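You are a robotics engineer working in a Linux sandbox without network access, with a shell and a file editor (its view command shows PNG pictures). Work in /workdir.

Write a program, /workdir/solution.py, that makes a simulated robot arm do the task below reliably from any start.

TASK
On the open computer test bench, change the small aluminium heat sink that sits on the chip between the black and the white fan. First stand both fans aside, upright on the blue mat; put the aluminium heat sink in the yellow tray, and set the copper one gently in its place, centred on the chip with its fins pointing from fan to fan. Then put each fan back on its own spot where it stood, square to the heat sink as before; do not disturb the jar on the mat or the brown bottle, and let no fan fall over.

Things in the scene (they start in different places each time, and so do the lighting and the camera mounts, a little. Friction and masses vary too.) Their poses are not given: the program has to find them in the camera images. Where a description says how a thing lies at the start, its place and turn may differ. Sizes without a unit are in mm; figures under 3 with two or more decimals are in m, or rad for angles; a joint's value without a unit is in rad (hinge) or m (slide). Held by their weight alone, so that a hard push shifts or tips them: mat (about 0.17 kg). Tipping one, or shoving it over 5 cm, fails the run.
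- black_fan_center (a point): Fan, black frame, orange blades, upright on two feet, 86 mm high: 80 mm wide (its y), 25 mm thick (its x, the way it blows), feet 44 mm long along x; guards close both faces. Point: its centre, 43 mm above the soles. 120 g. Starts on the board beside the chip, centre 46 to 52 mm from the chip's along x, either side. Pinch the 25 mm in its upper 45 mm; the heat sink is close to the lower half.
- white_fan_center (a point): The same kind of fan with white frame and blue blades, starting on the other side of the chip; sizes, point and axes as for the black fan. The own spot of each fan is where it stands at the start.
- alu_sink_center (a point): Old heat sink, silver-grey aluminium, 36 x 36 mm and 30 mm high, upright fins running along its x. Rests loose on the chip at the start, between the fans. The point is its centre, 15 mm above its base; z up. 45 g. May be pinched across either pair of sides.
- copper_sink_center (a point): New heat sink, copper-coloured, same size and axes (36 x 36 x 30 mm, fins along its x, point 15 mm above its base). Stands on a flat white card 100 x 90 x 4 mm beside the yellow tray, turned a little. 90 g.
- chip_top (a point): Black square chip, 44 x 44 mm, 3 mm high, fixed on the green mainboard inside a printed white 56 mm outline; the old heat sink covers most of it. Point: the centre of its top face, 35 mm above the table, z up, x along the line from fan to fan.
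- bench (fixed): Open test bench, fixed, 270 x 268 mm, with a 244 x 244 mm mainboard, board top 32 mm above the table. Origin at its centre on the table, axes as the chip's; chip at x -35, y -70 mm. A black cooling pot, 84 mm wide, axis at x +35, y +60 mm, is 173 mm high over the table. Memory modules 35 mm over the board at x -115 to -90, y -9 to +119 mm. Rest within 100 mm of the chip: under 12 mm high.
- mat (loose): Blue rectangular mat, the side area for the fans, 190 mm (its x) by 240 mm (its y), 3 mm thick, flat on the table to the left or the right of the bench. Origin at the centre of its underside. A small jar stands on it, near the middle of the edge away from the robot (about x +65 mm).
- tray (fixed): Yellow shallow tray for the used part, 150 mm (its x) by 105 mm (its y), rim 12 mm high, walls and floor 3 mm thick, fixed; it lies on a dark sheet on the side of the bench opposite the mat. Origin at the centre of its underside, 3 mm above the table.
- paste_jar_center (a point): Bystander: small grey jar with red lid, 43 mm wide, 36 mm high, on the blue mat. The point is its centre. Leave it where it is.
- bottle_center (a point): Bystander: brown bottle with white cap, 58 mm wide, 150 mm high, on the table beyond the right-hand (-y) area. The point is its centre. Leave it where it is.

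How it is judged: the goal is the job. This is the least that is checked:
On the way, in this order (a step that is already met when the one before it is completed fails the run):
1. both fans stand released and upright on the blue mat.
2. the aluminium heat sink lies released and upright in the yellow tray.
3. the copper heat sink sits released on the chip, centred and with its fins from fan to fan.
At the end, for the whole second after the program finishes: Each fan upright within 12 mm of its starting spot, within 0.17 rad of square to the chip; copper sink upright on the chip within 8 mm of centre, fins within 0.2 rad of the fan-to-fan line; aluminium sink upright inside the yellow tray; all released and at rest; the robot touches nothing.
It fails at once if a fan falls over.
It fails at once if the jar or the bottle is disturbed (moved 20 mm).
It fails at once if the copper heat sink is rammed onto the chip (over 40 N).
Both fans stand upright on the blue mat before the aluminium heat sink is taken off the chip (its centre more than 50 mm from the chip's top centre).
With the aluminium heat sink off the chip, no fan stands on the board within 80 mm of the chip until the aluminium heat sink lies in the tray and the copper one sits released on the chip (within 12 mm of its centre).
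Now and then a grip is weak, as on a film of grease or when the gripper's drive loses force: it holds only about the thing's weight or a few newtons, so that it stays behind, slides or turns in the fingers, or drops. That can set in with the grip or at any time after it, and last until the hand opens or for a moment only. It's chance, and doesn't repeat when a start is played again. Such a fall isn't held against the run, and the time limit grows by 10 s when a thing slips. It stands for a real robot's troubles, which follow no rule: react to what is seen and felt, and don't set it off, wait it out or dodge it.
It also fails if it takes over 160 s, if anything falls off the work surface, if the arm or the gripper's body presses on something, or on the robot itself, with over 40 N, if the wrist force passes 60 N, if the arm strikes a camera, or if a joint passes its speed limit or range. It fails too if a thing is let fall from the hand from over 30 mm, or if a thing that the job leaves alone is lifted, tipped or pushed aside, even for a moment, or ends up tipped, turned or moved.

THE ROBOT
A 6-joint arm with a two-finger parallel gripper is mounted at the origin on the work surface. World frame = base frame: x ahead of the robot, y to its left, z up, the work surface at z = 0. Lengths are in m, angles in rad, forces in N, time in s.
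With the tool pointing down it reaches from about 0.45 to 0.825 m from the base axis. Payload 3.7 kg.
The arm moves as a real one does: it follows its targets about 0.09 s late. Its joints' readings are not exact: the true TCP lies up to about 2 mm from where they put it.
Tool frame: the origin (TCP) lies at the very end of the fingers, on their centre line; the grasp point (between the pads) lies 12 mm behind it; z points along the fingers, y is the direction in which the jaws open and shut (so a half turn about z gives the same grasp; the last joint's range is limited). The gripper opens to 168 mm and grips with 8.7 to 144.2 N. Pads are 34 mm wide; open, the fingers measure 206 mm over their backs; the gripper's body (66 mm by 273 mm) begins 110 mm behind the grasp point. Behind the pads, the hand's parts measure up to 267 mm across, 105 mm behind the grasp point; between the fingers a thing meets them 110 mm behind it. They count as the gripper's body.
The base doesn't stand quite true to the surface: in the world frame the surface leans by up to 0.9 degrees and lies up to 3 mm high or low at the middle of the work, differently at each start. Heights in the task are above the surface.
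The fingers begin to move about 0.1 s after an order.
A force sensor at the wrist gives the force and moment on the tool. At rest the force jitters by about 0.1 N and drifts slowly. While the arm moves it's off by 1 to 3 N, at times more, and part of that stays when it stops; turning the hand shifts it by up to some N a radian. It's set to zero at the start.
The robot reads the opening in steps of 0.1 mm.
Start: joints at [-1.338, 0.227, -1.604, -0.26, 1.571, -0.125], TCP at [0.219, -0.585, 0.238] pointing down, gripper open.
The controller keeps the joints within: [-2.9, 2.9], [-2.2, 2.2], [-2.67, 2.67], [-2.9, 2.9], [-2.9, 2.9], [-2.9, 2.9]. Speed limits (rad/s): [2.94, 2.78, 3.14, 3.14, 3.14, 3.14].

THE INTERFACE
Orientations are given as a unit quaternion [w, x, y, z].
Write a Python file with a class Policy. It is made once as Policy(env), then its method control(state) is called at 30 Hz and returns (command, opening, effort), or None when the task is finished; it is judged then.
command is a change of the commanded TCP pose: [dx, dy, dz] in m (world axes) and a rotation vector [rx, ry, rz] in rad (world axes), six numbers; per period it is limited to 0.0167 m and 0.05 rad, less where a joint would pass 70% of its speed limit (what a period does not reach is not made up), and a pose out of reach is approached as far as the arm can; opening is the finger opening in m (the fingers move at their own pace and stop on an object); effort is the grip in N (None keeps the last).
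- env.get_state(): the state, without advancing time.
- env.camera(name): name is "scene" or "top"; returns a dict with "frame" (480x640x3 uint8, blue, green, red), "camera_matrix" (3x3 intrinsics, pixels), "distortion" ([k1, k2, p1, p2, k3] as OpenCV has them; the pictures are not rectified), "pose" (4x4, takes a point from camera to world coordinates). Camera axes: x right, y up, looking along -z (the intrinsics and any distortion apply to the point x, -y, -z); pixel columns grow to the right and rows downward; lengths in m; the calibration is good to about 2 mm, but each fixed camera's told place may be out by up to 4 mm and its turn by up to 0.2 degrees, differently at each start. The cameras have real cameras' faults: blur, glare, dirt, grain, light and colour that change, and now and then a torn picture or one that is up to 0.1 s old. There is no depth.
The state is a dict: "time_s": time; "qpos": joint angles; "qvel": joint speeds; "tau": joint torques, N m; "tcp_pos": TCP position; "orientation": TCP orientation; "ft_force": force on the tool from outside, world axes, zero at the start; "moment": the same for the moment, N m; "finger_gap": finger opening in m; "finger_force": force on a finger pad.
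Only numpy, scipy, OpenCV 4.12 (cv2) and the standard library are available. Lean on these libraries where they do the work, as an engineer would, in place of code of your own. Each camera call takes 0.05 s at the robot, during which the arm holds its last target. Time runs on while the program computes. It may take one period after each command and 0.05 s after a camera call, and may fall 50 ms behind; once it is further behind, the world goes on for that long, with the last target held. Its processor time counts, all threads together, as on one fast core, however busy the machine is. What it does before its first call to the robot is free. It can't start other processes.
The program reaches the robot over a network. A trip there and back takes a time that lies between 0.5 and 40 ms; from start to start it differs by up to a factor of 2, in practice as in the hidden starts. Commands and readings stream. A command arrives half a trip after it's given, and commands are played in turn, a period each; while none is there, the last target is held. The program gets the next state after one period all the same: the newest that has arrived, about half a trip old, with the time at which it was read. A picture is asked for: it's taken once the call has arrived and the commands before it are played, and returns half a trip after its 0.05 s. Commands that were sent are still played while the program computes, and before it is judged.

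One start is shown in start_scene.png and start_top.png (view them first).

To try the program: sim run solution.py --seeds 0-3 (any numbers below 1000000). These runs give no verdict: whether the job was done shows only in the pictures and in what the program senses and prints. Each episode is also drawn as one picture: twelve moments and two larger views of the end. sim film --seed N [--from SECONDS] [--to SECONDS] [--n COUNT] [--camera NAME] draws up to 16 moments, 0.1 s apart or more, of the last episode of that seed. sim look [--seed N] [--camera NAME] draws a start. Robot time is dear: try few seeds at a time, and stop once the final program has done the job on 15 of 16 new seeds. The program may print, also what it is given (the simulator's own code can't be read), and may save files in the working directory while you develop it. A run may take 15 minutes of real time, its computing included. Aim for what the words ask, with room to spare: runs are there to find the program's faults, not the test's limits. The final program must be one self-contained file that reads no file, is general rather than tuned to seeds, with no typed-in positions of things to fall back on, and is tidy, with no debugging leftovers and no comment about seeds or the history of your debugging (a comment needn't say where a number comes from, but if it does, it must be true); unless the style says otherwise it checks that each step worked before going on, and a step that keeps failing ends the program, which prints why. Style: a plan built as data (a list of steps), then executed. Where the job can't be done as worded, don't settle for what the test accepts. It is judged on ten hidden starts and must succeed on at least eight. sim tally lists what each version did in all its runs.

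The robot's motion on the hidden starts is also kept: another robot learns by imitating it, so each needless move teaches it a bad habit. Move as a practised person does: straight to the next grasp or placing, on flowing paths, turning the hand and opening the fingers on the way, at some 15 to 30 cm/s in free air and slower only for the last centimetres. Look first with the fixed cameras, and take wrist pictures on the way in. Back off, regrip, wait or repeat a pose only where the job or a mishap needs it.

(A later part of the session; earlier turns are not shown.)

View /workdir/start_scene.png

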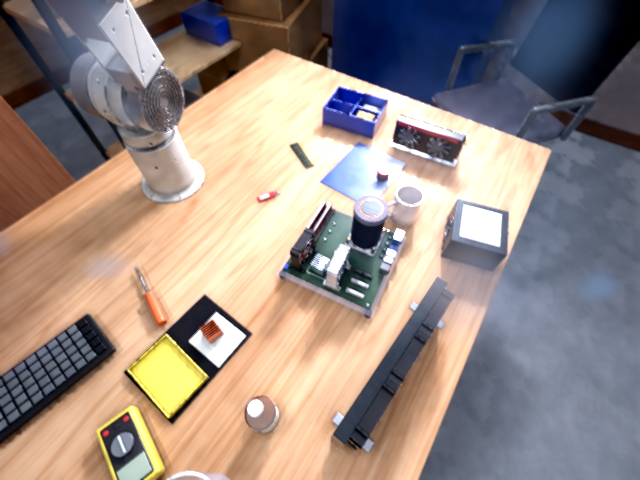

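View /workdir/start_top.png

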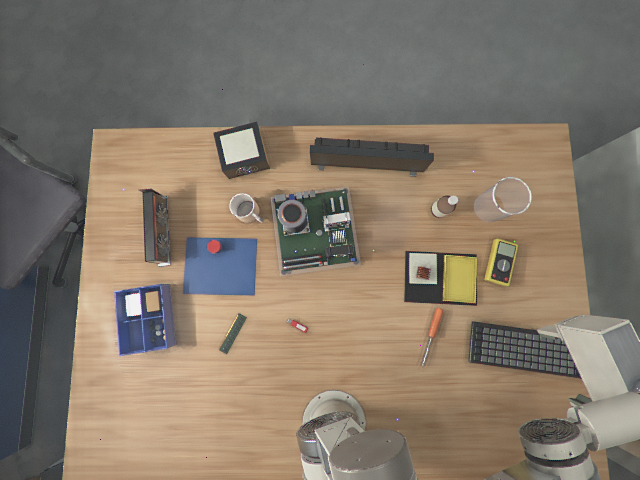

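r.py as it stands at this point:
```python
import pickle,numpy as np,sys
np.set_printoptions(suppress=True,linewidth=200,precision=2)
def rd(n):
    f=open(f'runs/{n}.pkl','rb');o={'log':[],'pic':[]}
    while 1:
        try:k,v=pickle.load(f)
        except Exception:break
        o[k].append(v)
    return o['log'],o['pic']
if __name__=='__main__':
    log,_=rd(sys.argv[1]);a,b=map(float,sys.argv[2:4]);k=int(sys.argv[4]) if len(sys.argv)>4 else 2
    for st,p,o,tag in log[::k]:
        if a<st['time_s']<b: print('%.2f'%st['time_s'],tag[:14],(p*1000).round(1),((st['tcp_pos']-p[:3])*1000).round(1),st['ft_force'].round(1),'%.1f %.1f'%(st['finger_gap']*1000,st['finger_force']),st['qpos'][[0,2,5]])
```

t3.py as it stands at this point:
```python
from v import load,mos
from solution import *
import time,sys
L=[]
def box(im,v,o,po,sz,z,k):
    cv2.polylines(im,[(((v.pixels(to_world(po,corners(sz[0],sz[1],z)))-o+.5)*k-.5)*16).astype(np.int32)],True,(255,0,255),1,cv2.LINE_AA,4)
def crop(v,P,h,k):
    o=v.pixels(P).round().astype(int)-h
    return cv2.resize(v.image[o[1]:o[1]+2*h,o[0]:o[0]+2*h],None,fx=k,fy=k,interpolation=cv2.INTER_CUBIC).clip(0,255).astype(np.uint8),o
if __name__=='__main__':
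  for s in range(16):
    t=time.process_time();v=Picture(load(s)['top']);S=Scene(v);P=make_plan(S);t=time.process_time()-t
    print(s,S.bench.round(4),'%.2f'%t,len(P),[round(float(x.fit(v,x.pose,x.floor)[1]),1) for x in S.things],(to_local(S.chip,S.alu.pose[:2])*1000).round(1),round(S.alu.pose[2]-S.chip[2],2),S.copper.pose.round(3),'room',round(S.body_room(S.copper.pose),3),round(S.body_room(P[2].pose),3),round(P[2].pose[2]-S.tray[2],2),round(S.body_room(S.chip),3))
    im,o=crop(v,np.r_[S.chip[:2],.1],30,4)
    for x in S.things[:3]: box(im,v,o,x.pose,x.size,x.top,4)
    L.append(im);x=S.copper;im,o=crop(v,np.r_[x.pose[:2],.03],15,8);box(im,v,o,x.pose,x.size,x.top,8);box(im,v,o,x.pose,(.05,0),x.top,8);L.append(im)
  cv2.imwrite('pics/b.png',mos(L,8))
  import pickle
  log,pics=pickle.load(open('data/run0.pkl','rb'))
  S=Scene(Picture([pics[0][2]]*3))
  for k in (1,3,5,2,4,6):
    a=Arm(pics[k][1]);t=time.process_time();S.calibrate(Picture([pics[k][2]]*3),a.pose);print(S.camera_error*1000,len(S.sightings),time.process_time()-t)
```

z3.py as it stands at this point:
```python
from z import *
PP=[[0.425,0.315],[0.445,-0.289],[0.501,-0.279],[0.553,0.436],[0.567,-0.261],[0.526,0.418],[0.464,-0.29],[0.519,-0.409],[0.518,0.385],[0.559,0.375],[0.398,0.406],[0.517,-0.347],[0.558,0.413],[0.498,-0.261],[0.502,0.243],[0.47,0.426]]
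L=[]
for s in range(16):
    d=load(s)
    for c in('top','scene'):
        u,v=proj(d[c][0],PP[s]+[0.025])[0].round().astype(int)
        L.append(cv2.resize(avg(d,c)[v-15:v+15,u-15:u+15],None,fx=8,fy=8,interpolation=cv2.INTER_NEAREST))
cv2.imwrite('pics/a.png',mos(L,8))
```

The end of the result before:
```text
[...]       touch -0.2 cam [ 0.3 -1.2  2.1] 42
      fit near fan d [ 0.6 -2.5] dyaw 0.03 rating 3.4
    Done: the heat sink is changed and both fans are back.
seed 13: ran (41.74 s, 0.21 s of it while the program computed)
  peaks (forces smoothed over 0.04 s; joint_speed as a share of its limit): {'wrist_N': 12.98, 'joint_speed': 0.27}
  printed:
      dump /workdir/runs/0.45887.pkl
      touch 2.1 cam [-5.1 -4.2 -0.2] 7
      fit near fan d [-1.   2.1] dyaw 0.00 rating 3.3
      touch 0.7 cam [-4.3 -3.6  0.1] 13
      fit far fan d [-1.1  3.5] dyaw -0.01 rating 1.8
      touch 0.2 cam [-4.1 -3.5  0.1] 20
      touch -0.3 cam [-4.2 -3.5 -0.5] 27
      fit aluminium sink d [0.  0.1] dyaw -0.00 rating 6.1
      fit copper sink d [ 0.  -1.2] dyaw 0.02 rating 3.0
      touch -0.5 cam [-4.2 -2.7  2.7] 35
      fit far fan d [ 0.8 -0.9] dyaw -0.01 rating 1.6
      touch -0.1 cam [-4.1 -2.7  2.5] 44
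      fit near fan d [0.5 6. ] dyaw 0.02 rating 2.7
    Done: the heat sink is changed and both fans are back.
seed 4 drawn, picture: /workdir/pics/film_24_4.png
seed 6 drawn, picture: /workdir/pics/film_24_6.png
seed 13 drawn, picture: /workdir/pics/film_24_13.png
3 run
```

```bash
cd /workdir; python3 r.py 0.42637 17.2 20.3 2;  python3 r.py 0.45887 24.5 28 1 | cut -c1-130; sim tally | tail -3
cat > c.py <<'E'
from r import *
from t3 import *
# crops of every check
L=[]
for n in sys.argv[1:]:
    log,pics=rd(n);S=Scene(Picture(pics[0][2]));row=[]
    for tag,st,sh in pics:
        v=Picture(sh);row.append(v.image[130:380,110:530].astype(np.uint8).copy());cv2.putText(row[-1],'%.0f '%st['time_s']+tag,(3,12),0,.45,(255,255,255))
    L+=row
cv2.imwrite('pics/a.png',mos(L,4))
E
python3 c.py 0.42637
```

View /workdir/pics/a.png

```text
17.21 pick aluminium [  454.2    88.3   115.1 -3237.7] [-8.2 40.9  4.2] [0.2 1.3 2.3] 63.9 0.0 [ 0.11 -2.34  1.76]
17.27 pick aluminium [  458.2    70.7   114.2 -3246.2] [-8.2 40.8  4.3] [ 0.3 -0.8  0.1] 63.9 0.0 [ 0.07 -2.34  1.73]
17.34 pick aluminium [  462.2    53.2   113.3 -3254.6] [-8.2 40.7  4.7] [1.  1.6 1.7] 63.9 0.0 [ 0.04 -2.34  1.7 ]
17.41 pick aluminium [  466.6    35.8   112.4 -3263.1] [-8.7 40.6  4.8] [ 0.3 -0.8  1.1] 63.9 0.0 [-0.   -2.34  1.67]
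17.48 pick aluminium [  471.2    18.4   111.4 -3271.5] [-10.   40.4   4.2] [ 0.8 -0.4 -0.9] 63.9 0.0 [-0.04 -2.34  1.64]
17.54 pick aluminium [  476.2     1.2   110.5 -3280. ] [-10.9  40.2   4.1] [-1.   2.1  0.3] 63.9 0.0 [-0.08 -2.34  1.61]
17.61 pick aluminium [  481.4   -15.9   109.5 -3288.4] [-11.5  39.8   4.2] [0.6 0.1 0.3] 63.9 0.0 [-0.12 -2.33  1.58]
17.68 pick aluminium [  486.3   -31.6   107.8 -3296.1] [-11.6  38.2   5. ] [1.9 0.9 0.7] 63.9 0.0 [-0.15 -2.32  1.56]
17.74 pick aluminium [  490.4   -44.8   104.6 -3302.6] [-10.6  34.2   7.3] [2.  0.6 1. ] 63.9 0.0 [-0.19 -2.3   1.53]
17.81 pick aluminium [  493.5   -54.5    99.5 -3307.4] [-8.4 27.5 11.1] [ 0.  -1.1  2.8] 63.9 0.0 [-0.22 -2.29  1.51]
17.88 pick aluminium [  495.5   -60.8    92.4 -3310.5] [-5.7 19.3 15.7] [-0.4 -0.8  0.2] 63.9 0.0 [-0.24 -2.28  1.49]
17.94 pick aluminium [  496.4   -63.8    83.7 -3312. ] [-3.  10.9 20.2] [ 1.2 -0.6  1. ] 63.9 0.0 [-0.26 -2.27  1.48]
18.01 pick aluminium [  496.7   -64.6    74.1 -3312.4] [-0.9  4.1 23.3] [ 0.4 -1.1  1.2] 63.9 0.0 [-0.28 -2.26  1.47]
18.07 pick aluminium [  496.7   -64.6    65.  -3312.4] [ 1.1 -0.2 24.8] [ 1.4 -1.6  1.5] 63.9 0.0 [-0.29 -2.27  1.46]
18.14 pick aluminium [  496.7   -64.6    57.3 -3312.4] [ 1.8 -1.5 23.2] [0.5 0.2 1.1] 63.9 0.0 [-0.29 -2.27  1.46]
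18.21 pick aluminium [  496.7   -64.6    51.6 -3312.4] [ 1.3 -1.4 18.9] [-0.2 -0.3 -1.3] 63.9 0.0 [-0.29 -2.28  1.46]
18.27 pick aluminium [  496.7   -64.6    47.9 -3312.4] [ 0.5 -1.1 13.5] [-0.2  1.2 -2.6] 63.9 0.0 [-0.29 -2.29  1.46]
18.34 pick aluminium [  496.7   -64.6    45.8 -3312.4] [-0.1 -0.8  8.3] [ 0.3 -0.1 -2.6] 63.9 0.0 [-0.29 -2.3   1.46]
18.41 pick aluminium [  496.7   -64.6    45.1 -3312.4] [-0.3 -0.6  4.2] [-1.3  0.1 -0.4] 63.9 0.0 [-0.29 -2.3   1.46]
18.48 pick aluminium [  496.7   -64.6    45.  -3312.4] [-0.2 -0.5  1.7] [-0.5  1.2 -0.6] 63.9 0.0 [-0.29 -2.3   1.46]
18.54 pick aluminium [  496.7   -64.6    45.  -3312.4] [ 0.1 -0.4  1. ] [-0.2  0.8 -0.5] 63.9 0.0 [-0.29 -2.3   1.46]
18.61 pick aluminium [  496.7   -64.6    45.  -3312.4] [ 0.6 -0.4  1.3] [-0.1  0.6  0. ] 63.9 0.0 [-0.29 -2.3   1.46]
18.68 pick aluminium [  496.7   -64.6    45.  -3312.4] [ 0.8 -0.3  1.5] [-0.3  0.7  0.1] 62.9 0.0 [-0.29 -2.3   1.46]
19.02 place aluminiu [  496.7   -64.6    45.4 -3312.4] [ 0.6 -0.3  1. ] [-0.5  0.9  2. ] 36.4 10.8 [-0.29 -2.3   1.46]
19.08 place aluminiu [  496.7   -64.6    47.1 -3312.4] [ 0.6 -0.3 -0.8] [-0.1  0.6  0.2] 36.0 4.6 [-0.29 -2.3   1.46]
19.15 place aluminiu [  496.7   -64.6    50.9 -3312.4] [ 0.4 -0.3 -4.6] [0.6 0.4 0.6] 36.0 1.2 [-0.29 -2.3   1.46]
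19.22 place aluminiu [  496.7   -64.6    56.7 -3312.4] [ -0.8   0.  -10.8] [-0.1  0.4 -0.7] 36.0 1.1 [-0.29 -2.3   1.46]
19.28 place aluminiu [  496.7   -64.6    64.7 -3312.4] [ -2.3   0.5 -17.4] [-0.6  0.5 -2.3] 36.0 1.1 [-0.29 -2.3   1.46]
19.35 place aluminiu [  496.8   -65.3    74.  -3312. ] [ -2.6   1.2 -21.7] [-0.4  1.4 -0.6] 36.0 1.1 [-0.29 -2.3   1.46]
19.42 place aluminiu [  497.4   -67.9    82.7 -3310.5] [ -2.7   3.7 -22.7] [-1.4  0.2 -2. ] 36.0 1.1 [-0.29 -2.29  1.46]
19.48 place aluminiu [  498.6   -73.9    89.3 -3307.1] [ -3.2   9.4 -19.6] [-0.8  1.  -1.2] 34.5 0.0 [-0.29 -2.28  1.45]
19.55 place aluminiu [  500.4   -82.6    93.5 -3302.1] [ -3.5  16.5 -13.2] [-0.5  2.3  0.2] 15.5 0.0 [-0.29 -2.27  1.45]
19.62 place aluminiu [  502.5   -92.8    95.4 -3296.3] [-3.3 22.1 -5.8] [0.2 2.6 2. ] 3.8 0.0 [-0.3  -2.26  1.44]
19.68 place aluminiu [  504.5  -102.4    95.7 -3290.7] [-2.9 24.1  0.3] [0.1 1.5 3. ] 2.8 0.0 [-0.31 -2.24  1.42]
19.75 place aluminiu [  506.   -110.1    95.2 -3286.3] [-2.4 21.7  3.7] [-1.1  0.5  0.2] 10.1 0.0 [-0.33 -2.23  1.4 ]
19.82 place aluminiu [  506.9  -114.5    94.8 -3283.8] [-1.6 15.5  4.5] [-0.3  1.1  1.4] 19.7 0.0 [-0.34 -2.22  1.37]
19.88 place aluminiu [  507.3  -116.1    94.7 -3282.9] [-0.9  8.1  3.2] [ 1.2 -1.9  0.6] 30.0 0.0 [-0.36 -2.21  1.36]
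19.95 place aluminiu [  507.3  -116.3    94.8 -3282.8] [-0.8  2.4  0.9] [ 0.4 -1.5 -1. ] 40.3 0.0 [-0.37 -2.2   1.34]
20.02 place aluminiu [  507.3  -117.     95.7 -3282.6] [-1.   0.6 -1.6] [ 0.4 -1.  -1. ] 50.8 0.0 [-0.38 -2.2   1.34]
20.08 place aluminiu [  507.3  -119.7    98.2 -3282. ] [-1.   3.1 -4.3] [ 0.2  0.2 -0.3] 60.0 0.0 [-0.38 -2.2   1.34]
20.15 place aluminiu [  507.3  -125.3   102.6 -3280.7] [-0.9  8.7 -8.1] [ 0.1  1.6 -0.4] 63.1 0.0 [-0.38 -2.19  1.34]
20.22 place aluminiu [  507.3  -134.    109.  -3278.6] [ -0.9  16.3 -12.6] [ 0.9  2.9 -0.7] 63.8 0.0 [-0.38 -2.19  1.33]
20.28 place aluminiu [  507.3  -145.6   117.2 -3275.9] [ -0.7  23.9 -16.8] [-0.2  2.  -0.1] 63.9 0.0 [-0.39 -2.18  1.32]
24.51 place copper s [  474.7  -115.7    47.7 -3208.4] [-0.4 -0.2  1.2] [ 0.4  0.  -1.5] 36.4 10.9 [-0.4  -2.34  1.24]
24.54 place copper s [  474.7  -115.7    47.5 -3208.4] [-0.1 -0.4  1.4] [ 0.3  0.5 -1.4] 36.4 10.9 [-0.4  -2.34  1.24]
24.57 place copper s [  474.7  -115.7    47.2 -3208.4] [ 0.2 -0.5  1.9] [ 0.5  0.6 -1.2] 36.4 10.9 [-0.4  -2.34  1.24]
24.61 place copper s [  474.7  -115.7    46.9 -3208.4] [ 0.5 -0.7  2.3] [-0.   0.6 -1.4] 36.4 10.9 [-0.4  -2.34  1.24]
24.64 place copper s [  474.7  -115.7    46.7 -3208.4] [ 0.8 -0.8  2.7] [ 0.5  0.4 -0.8] 36.4 10.9 [-0.4  -2.34  1.24]
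24.68 place copper s [  474.7  -115.7    46.4 -3208.4] [ 0.9 -0.8  2.9] [ 0.6  0.7 -0.7] 36.4 10.9 [-0.4  -2.34  1.24]
24.71 place copper s [  474.7  -115.7    46.1 -3208.4] [ 0.9 -0.8  3. ] [ 0.4  0.4 -0.9] 36.4 10.9 [-0.4  -2.34  1.24]
24.74 place copper s [  474.7  -115.7    45.9 -3208.4] [ 0.9 -0.8  2.9] [ 0.5 -0.  -0.7] 36.4 10.9 [-0.4  -2.34  1.24]
24.77 place copper s [  474.7  -115.7    45.6 -3208.4] [ 0.7 -0.8  2.7] [ 0.3  0.5 -0.9] 36.4 10.9 [-0.4  -2.34  1.24]
24.81 place copper s [  474.7  -115.7    45.3 -3208.4] [ 0.6 -0.7  2.5] [ 0.3  0.4 -0.9] 36.4 10.9 [-0.4  -2.34  1.24]
24.84 place copper s [  474.7  -115.7    45.1 -3208.4] [ 0.4 -0.6  2.2] [ 0.   0.8 -0.4] 36.4 10.9 [-0.4  -2.34  1.24]
24.88 place copper s [  474.7  -115.7    44.8 -3208.4] [ 0.3 -0.6  2. ] [ 0.3  0.2 -0.9] 36.4 10.9 [-0.4  -2.34  1.24]
24.91 place copper s [  474.7  -115.7    44.5 -3208.4] [ 0.2 -0.5  1.8] [ 0.3  0.7 -1. ] 36.4 10.9 [-0.4  -2.34  1.24]
24.94 place copper s [  474.7  -115.7    44.3 -3208.4] [ 0.1 -0.5  1.6] [ 0.4  1.4 -0.1] 36.4 10.9 [-0.4  -2.34  1.24]
24.98 place copper s [  474.7  -115.7    45.9 -3208.4] [ 0.4 -0.6  0. ] [-1.4  1.8 11.2] 36.4 11.0 [-0.4  -2.34  1.24]
25.01 place copper s [  474.7  -115.7    45.9 -3208.4] [ 0.7 -0.7 -0. ] [-1.5  1.  10.3] 36.4 11.1 [-0.4  -2.34  1.24]
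25.04 place copper s [  474.7  -115.7    45.9 -3208.4] [ 0.9 -0.8 -0.1] [-1.7  1.5 14.2] 36.4 10.9 [-0.4  -2.34  1.24]
25.07 place copper s [  474.7  -115.7    45.9 -3208.4] [ 0.9 -0.8 -0.1] [ 0.3  0.  12. ] 36.2 11.0 [-0.4  -2.34  1.24]
25.11 place copper s [  474.7  -115.7    45.9 -3208.4] [ 0.8 -0.7 -0. ] [1.5 0.5 5.3] 36.2 10.9 [-0.4  -2.34  1.24]
25.14 place copper s [  474.7  -115.7    45.9 -3208.4] [ 0.4 -0.5 -0.1] [-0.1  0.9 -0.4] 38.1 0.0 [-0.4  -2.34  1.24]
25.18 pick far fan t [  474.7  -115.7    46.  -3208.4] [ 0.1 -0.4 -0.2] [-0.   0.7  0.1] 41.6 0.0 [-0.4  -2.34  1.24]
25.21 pick far fan t [  474.7  -115.7    46.3 -3208.4] [ 0.1 -0.4 -0.4] [0.3 0.5 0.4] 46.0 0.0 [-0.4  -2.34  1.24]
25.24 pick far fan t [  474.7  -115.7    46.9 -3208.4] [ 0.1 -0.4 -1.1] [0.4 0.4 0.4] 50.8 0.0 [-0.4  -2.34  1.24]
25.27 pick far fan t [  474.7  -115.7    48.  -3208.4] [ 0.  -0.3 -2.2] [0.5 0.7 0.2] 55.7 0.0 [-0.4  -2.34  1.24]
25.31 pick far fan t [  474.7  -115.7    49.6 -3208.4] [-0.2 -0.3 -3.8] [0.6 0.5 0.1] 59.9 0.0 [-0.4  -2.34  1.24]
25.34 pick far fan t [  474.7  -115.7    51.7 -3208.4] [-0.4 -0.1 -6. ] [ 0.7  0.5 -0.3] 60.2 0.0 [-0.4  -2.34  1.24]
25.38 pick far fan t [  474.7  -115.7    54.4 -3208.4] [-0.9  0.1 -8.6] [ 0.4  0.4 -0.7] 57.7 0.0 [-0.4  -2.34  1.24]
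25.41 pick far fan t [  474.7  -115.7    57.6 -3208.4] [ -1.4   0.3 -11.4] [ 0.   0.6 -1.2] 55.4 0.0 [-0.4  -2.34  1.24]
25.44 pick far fan t [  474.7  -115.7    61.3 -3208.4] [ -1.8   0.5 -14.3] [ 0.3  0.1 -1.3] 54.1 0.0 [-0.4  -2.34  1.24]
25.48 pick far fan t [  474.7  -115.7    65.6 -3208.4] [ -2.1   0.6 -16.9] [ 0.9  0.  -1.5] 53.5 0.0 [-0.4  -2.34  1.24]
25.51 pick far fan t [  474.7  -115.6    70.2 -3208.4] [ -2.1   0.4 -19.1] [-0.4 -1.4 -1.4] 53.2 0.0 [-0.4  -2.34  1.24]
25.54 pick far fan t [  474.5  -115.1    75.  -3208.2] [ -1.8  -0.1 -20.8] [-0.1 -0.9 -2.4] 53.1 0.0 [-0.4  -2.34  1.24]
25.57 pick far fan t [  474.3  -114.1    79.7 -3207.9] [ -1.4  -1.1 -21.8] [-1.  -0.1 -2.3] 53.1 0.0 [-0.4  -2.33  1.24]
25.61 pick far fan t [  473.8  -112.5    84.1 -3207.3] [ -0.8  -2.8 -22.1] [ 0.6 -1.1 -3.6] 53.1 0.0 [-0.4  -2.33  1.24]
25.64 pick far fan t [  473.1  -110.     88.1 -3206.5] [  0.   -5.4 -21.4] [ 0.5 -2.  -1.6] 53.1 0.0 [-0.4  -2.33  1.24]
25.68 pick far fan t [  472.2  -106.6    91.7 -3205.4] [  1.1  -8.6 -19.9] [ 0.7 -1.6 -0.5] 53.1 0.0 [-0.4  -2.32  1.24]
25.71 pick far fan t [  471.   -102.4    94.7 -3204. ] [  2.4 -12.4 -17.8] [ 0.9 -0.5 -0.5] 53.1 0.0 [-0.4  -2.32  1.24]
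25.74 pick far fan t [  469.6   -97.3    97.3 -3202.3] [  3.8 -16.5 -15.2] [ 2.  -2.1  0.6] 53.1 0.0 [-0.4  -2.32  1.24]
25.77 pick far fan t [  468.    -91.4    99.5 -3200.3] [  5.2 -20.7 -12.6] [ 1.4 -1.   2.2] 53.1 0.0 [-0.39 -2.31  1.25]
25.81 pick far fan t [  466.1   -84.6   101.2 -3198. ] [  6.7 -24.9  -9.9] [ 1.  -1.8  1.9] 53.1 0.0 [-0.39 -2.31  1.25]
25.84 pick far fan t [  464.1   -77.    102.5 -3195.5] [  8.3 -29.   -7.2] [ 1.5 -0.9  1.6] 53.1 0.0 [-0.38 -2.32  1.26]
25.88 pick far fan t [  461.8   -69.    103.5 -3192.8] [  9.7 -32.6  -4.9] [ 0.8 -1.6  2. ] 53.1 0.0 [-0.37 -2.32  1.26]
25.91 pick far fan t [  459.5   -60.5   104.3 -3189.9] [ 10.8 -35.6  -3.1] [-0.1 -2.   1.5] 53.1 0.0 [-0.36 -2.32  1.27]
25.94 pick far fan t [  457.2   -51.9   105.  -3187. ] [ 11.4 -37.9  -1.8] [ 1.  -0.2  1.9] 53.1 0.0 [-0.35 -2.33  1.28]
25.98 pick far fan t [  454.9   -43.2   105.7 -3184.1] [ 11.6 -39.3  -1.2] [ 1.2 -0.9  0.2] 53.1 0.0 [-0.34 -2.34  1.29]
26.01 pick far fan t [  452.8   -34.5   106.4 -3181.2] [ 11.5 -40.   -0.9] [ 0.3 -1.   0. ] 53.1 0.0 [-0.33 -2.35  1.3 ]
26.04 pick far fan t [  450.7   -25.8   107.1 -3178.4] [ 11.2 -40.3  -0.8] [ 0.7 -1.  -1.3] 53.1 0.0 [-0.31 -2.36  1.32]
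26.07 pick far fan t [  448.7   -17.1   107.8 -3175.5] [ 10.8 -40.3  -1. ] [-2.3 -0.7  1. ] 53.1 0.0 [-0.29 -2.36  1.33]
26.11 pick far fan t [  446.8    -8.3   108.5 -3172.6] [ 10.2 -40.1  -1.1] [-2.2 -0.7 -0.8] 53.1 0.0 [-0.28 -2.37  1.34]
26.14 pick far fan t [  445.1     0.5   109.2 -3169.7] [  9.7 -39.9  -1.2] [-1.3  1.1 -2.8] 53.1 0.0 [-0.26 -2.38  1.36]
26.18 pick far fan t [  443.4     9.3   109.9 -3166.8] [  9.2 -39.8  -1.2] [-0.3  1.  -1.7] 53.1 0.0 [-0.24 -2.39  1.37]
26.21 pick far fan t [  441.9    18.1   110.6 -3163.9] [  8.7 -39.8  -1.2] [ 0.3 -0.8  0.8] 53.1 0.0 [-0.22 -2.4   1.39]
26.24 pick far fan t [  440.4    26.9   111.3 -3161. ] [  8.3 -39.8  -1.1] [ 1.8 -0.2 -1.6] 53.1 0.0 [-0.2 -2.4  1.4]
26.27 pick far fan t [  439.1    35.8   112.  -3158.1] [  7.9 -39.8  -1.1] [ 0.5 -1.  -0.2] 53.1 0.0 [-0.18 -2.41  1.42]
26.31 pick far fan t [  437.7    44.7   112.7 -3155.2] [  7.6 -39.8  -1. ] [0.9 0.8 1. ] 53.1 0.0 [-0.16 -2.41  1.43]
26.34 pick far fan t [  436.4    53.6   113.4 -3152.3] [  7.3 -39.9  -0.9] [1.  1.  1.2] 53.1 0.0 [-0.15 -2.41  1.45]
26.38 pick far fan t [  435.2    62.4   114.1 -3149.4] [  7.2 -39.9  -0.9] [-0.5  1.2  2. ] 53.1 0.0 [-0.13 -2.41  1.47]
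26.41 pick far fan t [  433.9    71.3   114.8 -3146.5] [  7.1 -39.8  -0.9] [-1.6  3.   1.7] 53.1 0.0 [-0.11 -2.42  1.48]
26.44 pick far fan t [  432.6    80.2   115.5 -3143.6] [  7.  -39.8  -0.9] [-1.1 -0.2  0.4] 53.1 0.0 [-0.09 -2.42  1.5 ]
26.48 pick far fan t [  431.3    89.1   116.2 -3140.7] [  7.  -39.8  -0.9] [ 0.5 -0.7  2.1] 53.1 0.0 [-0.07 -2.42  1.52]
26.51 pick far fan t [  430.     98.    116.9 -3137.8] [  6.7 -39.7  -1.2] [1.4 0.7 0.8] 53.1 0.0 [-0.04 -2.42  1.54]
26.54 pick far fan t [  428.7   106.8   117.6 -3134.9] [  6.3 -39.7  -1.6] [ 2.6  1.3 -1.2] 53.1 0.0 [-0.02 -2.42  1.55]
26.57 pick far fan t [  427.5   115.7   118.3 -3132. ] [  5.9 -39.6  -2. ] [ 0.9  2.4 -0.5] 53.1 0.0 [-0.   -2.41  1.57]
26.61 pick far fan t [  426.2   124.6   119.  -3129.1] [  5.8 -39.6  -2.1] [ 0.3  2.  -1.3] 53.1 0.0 [ 0.02 -2.41  1.59]
26.64 pick far fan t [  424.9   133.5   119.7 -3126.2] [  5.8 -39.6  -2.1] [ 0.7  0.7 -1.1] 53.1 0.0 [ 0.04 -2.41  1.61]
26.68 pick far fan t [  423.6   142.3   120.3 -3123.3] [  5.8 -39.5  -2. ] [ 1.  -0.6 -2.5] 53.1 0.0 [ 0.06 -2.41  1.62]
26.71 pick far fan t [  422.4   150.9   120.8 -3120.5] [  5.9 -39.2  -1.5] [ 1.3 -2.9  0.2] 53.1 0.0 [ 0.08 -2.4   1.64]
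26.74 pick far fan t [  421.2   159.1   121.  -3117.8] [  5.9 -38.5  -0.8] [-0.8 -1.5  0.6] 53.1 0.0 [ 0.1  -2.4   1.66]
26.77 pick far fan t [  420.1   166.6   120.9 -3115.4] [  5.9 -37.1   0.2] [ 0.5  0.7 -0.2] 53.1 0.0 [ 0.12 -2.39  1.68]
26.81 pick far fan t [  419.1   173.4   120.2 -3113.1] [  5.7 -35.1   1.7] [ 1.1  1.3 -0.3] 53.1 0.0 [ 0.14 -2.39  1.69]
26.84 pick far fan t [  418.3   179.4   118.8 -3111.2] [  5.3 -32.3   3.7] [0.1 2.1 0.2] 53.1 0.0 [ 0.16 -2.38  1.71]
26.88 pick far fan t [  417.5   184.4   116.9 -3109.6] [  4.9 -28.8   6.1] [1.9 1.2 0.6] 53.1 0.0 [ 0.18 -2.38  1.73]
26.91 pick far fan t [  416.9   188.5   114.4 -3108.2] [  4.2 -25.    8.5] [0.9 1.2 1.9] 53.1 0.0 [ 0.2  -2.37  1.74]
26.94 pick far fan t [  416.5   191.8   111.4 -3107.2] [  3.6 -20.9  11.1] [-0.1  2.4  1.4] 53.1 0.0 [ 0.21 -2.37  1.76]
26.98 pick far fan t [  416.1   194.2   107.8 -3106.4] [  3.1 -16.6  13.8] [0.9 2.6 1.3] 53.1 0.0 [ 0.23 -2.37  1.77]
27.01 pick far fan t [  415.9   195.7   103.8 -3105.9] [  2.5 -12.5  16.4] [0.1 2.3 1.6] 53.1 0.0 [ 0.24 -2.36  1.78]
27.04 pick far fan t [  415.8   196.6    99.5 -3105.6] [ 2.1 -8.6 18.6] [-1.7  2.   0.7] 53.1 0.0 [ 0.25 -2.36  1.79]
27.07 pick far fan t [  415.7   197.     94.9 -3105.5] [ 1.9 -5.2 20.6] [-1.   3.   2.4] 53.1 0.0 [ 0.26 -2.36  1.79]
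27.11 pick far fan t [  415.7   197.1    90.3 -3105.4] [ 1.9 -2.4 22.2] [0.4 2.5 2.7] 53.1 0.0 [ 0.27 -2.37  1.8 ]
27.14 pick far fan t [  415.7   197.1    85.8 -3105.4] [ 1.8 -0.4 23.1] [-0.7  2.1  2.7] 53.1 0.0 [ 0.27 -2.37  1.8 ]
27.18 pick far fan t [  415.7   197.1    81.4 -3105.4] [ 1.7  0.7 23.2] [0.1 2.7 2.5] 53.1 0.0 [ 0.27 -2.37  1.8 ]
27.21 pick far fan t [  415.7   197.1    77.2 -3105.4] [ 1.5  1.2 22.8] [0.1 1.3 1.8] 53.1 0.0 [ 0.27 -2.38  1.81]
27.24 pick far fan t [  415.7   197.1    73.3 -3105.4] [ 1.3  1.2 21.8] [0.3 0.3 1.5] 53.1 0.0 [ 0.27 -2.39  1.81]
27.27 pick far fan t [  415.7   197.1    69.7 -3105.4] [ 1.1  1.1 20.5] [1.9 0.5 0.1] 53.1 0.0 [ 0.27 -2.39  1.81]
27.31 pick far fan t [  415.7   197.1    66.4 -3105.4] [ 0.8  1.  19. ] [ 1.4  0.5 -0.6] 53.1 0.0 [ 0.27 -2.4   1.81]
27.34 pick far fan t [  415.7   197.1    63.6 -3105.4] [ 0.6  0.8 17.2] [1.3 1.  0.7] 53.1 0.0 [ 0.27 -2.4   1.81]
27.38 pick far fan t [  415.7   197.1    61.2 -3105.4] [ 0.4  0.6 15.2] [0.2 0.9 0.1] 53.1 0.0 [ 0.27 -2.41  1.81]
27.41 pick far fan t [  415.7   197.1    59.2 -3105.4] [ 0.3  0.5 13.2] [0.  1.7 0.3] 53.1 0.0 [ 0.27 -2.41  1.81]
27.44 pick far fan t [  415.7   197.1    57.5 -3105.4] [ 0.1  0.4 11.1] [0.9 0.5 0.7] 53.1 0.0 [ 0.27 -2.41  1.81]
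27.48 pick far fan t [  415.7   197.1    56.3 -3105.4] [-0.1  0.3  9. ] [ 1.2  0.7 -0.2] 53.1 0.0 [ 0.27 -2.42  1.81]
27.51 pick far fan t [  415.7   197.1    55.5 -3105.4] [-0.2  0.2  7. ] [ 1.   0.  -0.3] 53.1 0.0 [ 0.27 -2.42  1.81]
27.54 pick far fan t [  415.7   197.1    55.  -3105.4] [-0.3  0.2  5.1] [ 0.5 -0.6 -1.2] 53.1 0.0 [ 0.27 -2.42  1.81]
27.57 pick far fan t [  415.7   197.1    54.8 -3105.4] [-0.4  0.2  3.5] [ 0.2 -1.  -0.8] 53.1 0.0 [ 0.27 -2.42  1.81]
27.61 pick far fan t [  415.7   197.1    54.7 -3105.4] [-0.4  0.1  2.2] [ 0.3 -0.3 -0.8] 53.1 0.0 [ 0.27 -2.42  1.81]
27.64 pick far fan t [  415.7   197.1    54.7 -3105.4] [-0.4  0.1  1.2] [ 0.2  0.3 -0.7] 53.1 0.0 [ 0.27 -2.43  1.81]
27.68 pick far fan t [  415.7   197.1    54.7 -3105.4] [-0.3  0.1  0.6] [ 0.4  0.1 -1. ] 53.1 0.0 [ 0.27 -2.43  1.81]
27.71 pick far fan t [  415.7   197.1    54.7 -3105.4] [-0.1  0.2  0.5] [ 0.5  0.3 -0.7] 53.1 0.0 [ 0.27 -2.43  1.81]
27.74 pick far fan t [  415.7   197.1    54.7 -3105.4] [0.1 0.2 0.6] [ 0.2  0.5 -0.3] 53.1 0.0 [ 0.27 -2.43  1.81]
27.77 pick far fan t [  415.7   197.1    54.7 -3105.4] [0.3 0.2 0.7] [ 0.4  0.6 -0.2] 53.1 0.0 [ 0.27 -2.43  1.81]
27.81 pick far fan t [  415.7   197.1    54.7 -3105.4] [0.5 0.3 0.9] [0.6 0.5 0.3] 53.1 0.0 [ 0.27 -2.43  1.81]
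27.84 pick far fan t [  415.7   197.1    54.7 -3105.4] [0.5 0.3 1. ] [0.7 0.4 0.2] 51.2 0.0 [ 0.27 -2.43  1.81]
version 5, dev.py: 1 runs, on seeds 6; peak wrist force 64 N, highest fall 0 mm, largest shift of a thing to be left alone 440 mm
version 6, dev.py: 3 runs, on seeds 4,6,13; peak wrist force 16 N, highest fall 0 mm, largest shift of a thing to be left alone 5 mm
The program as it stands hasn't run.
```

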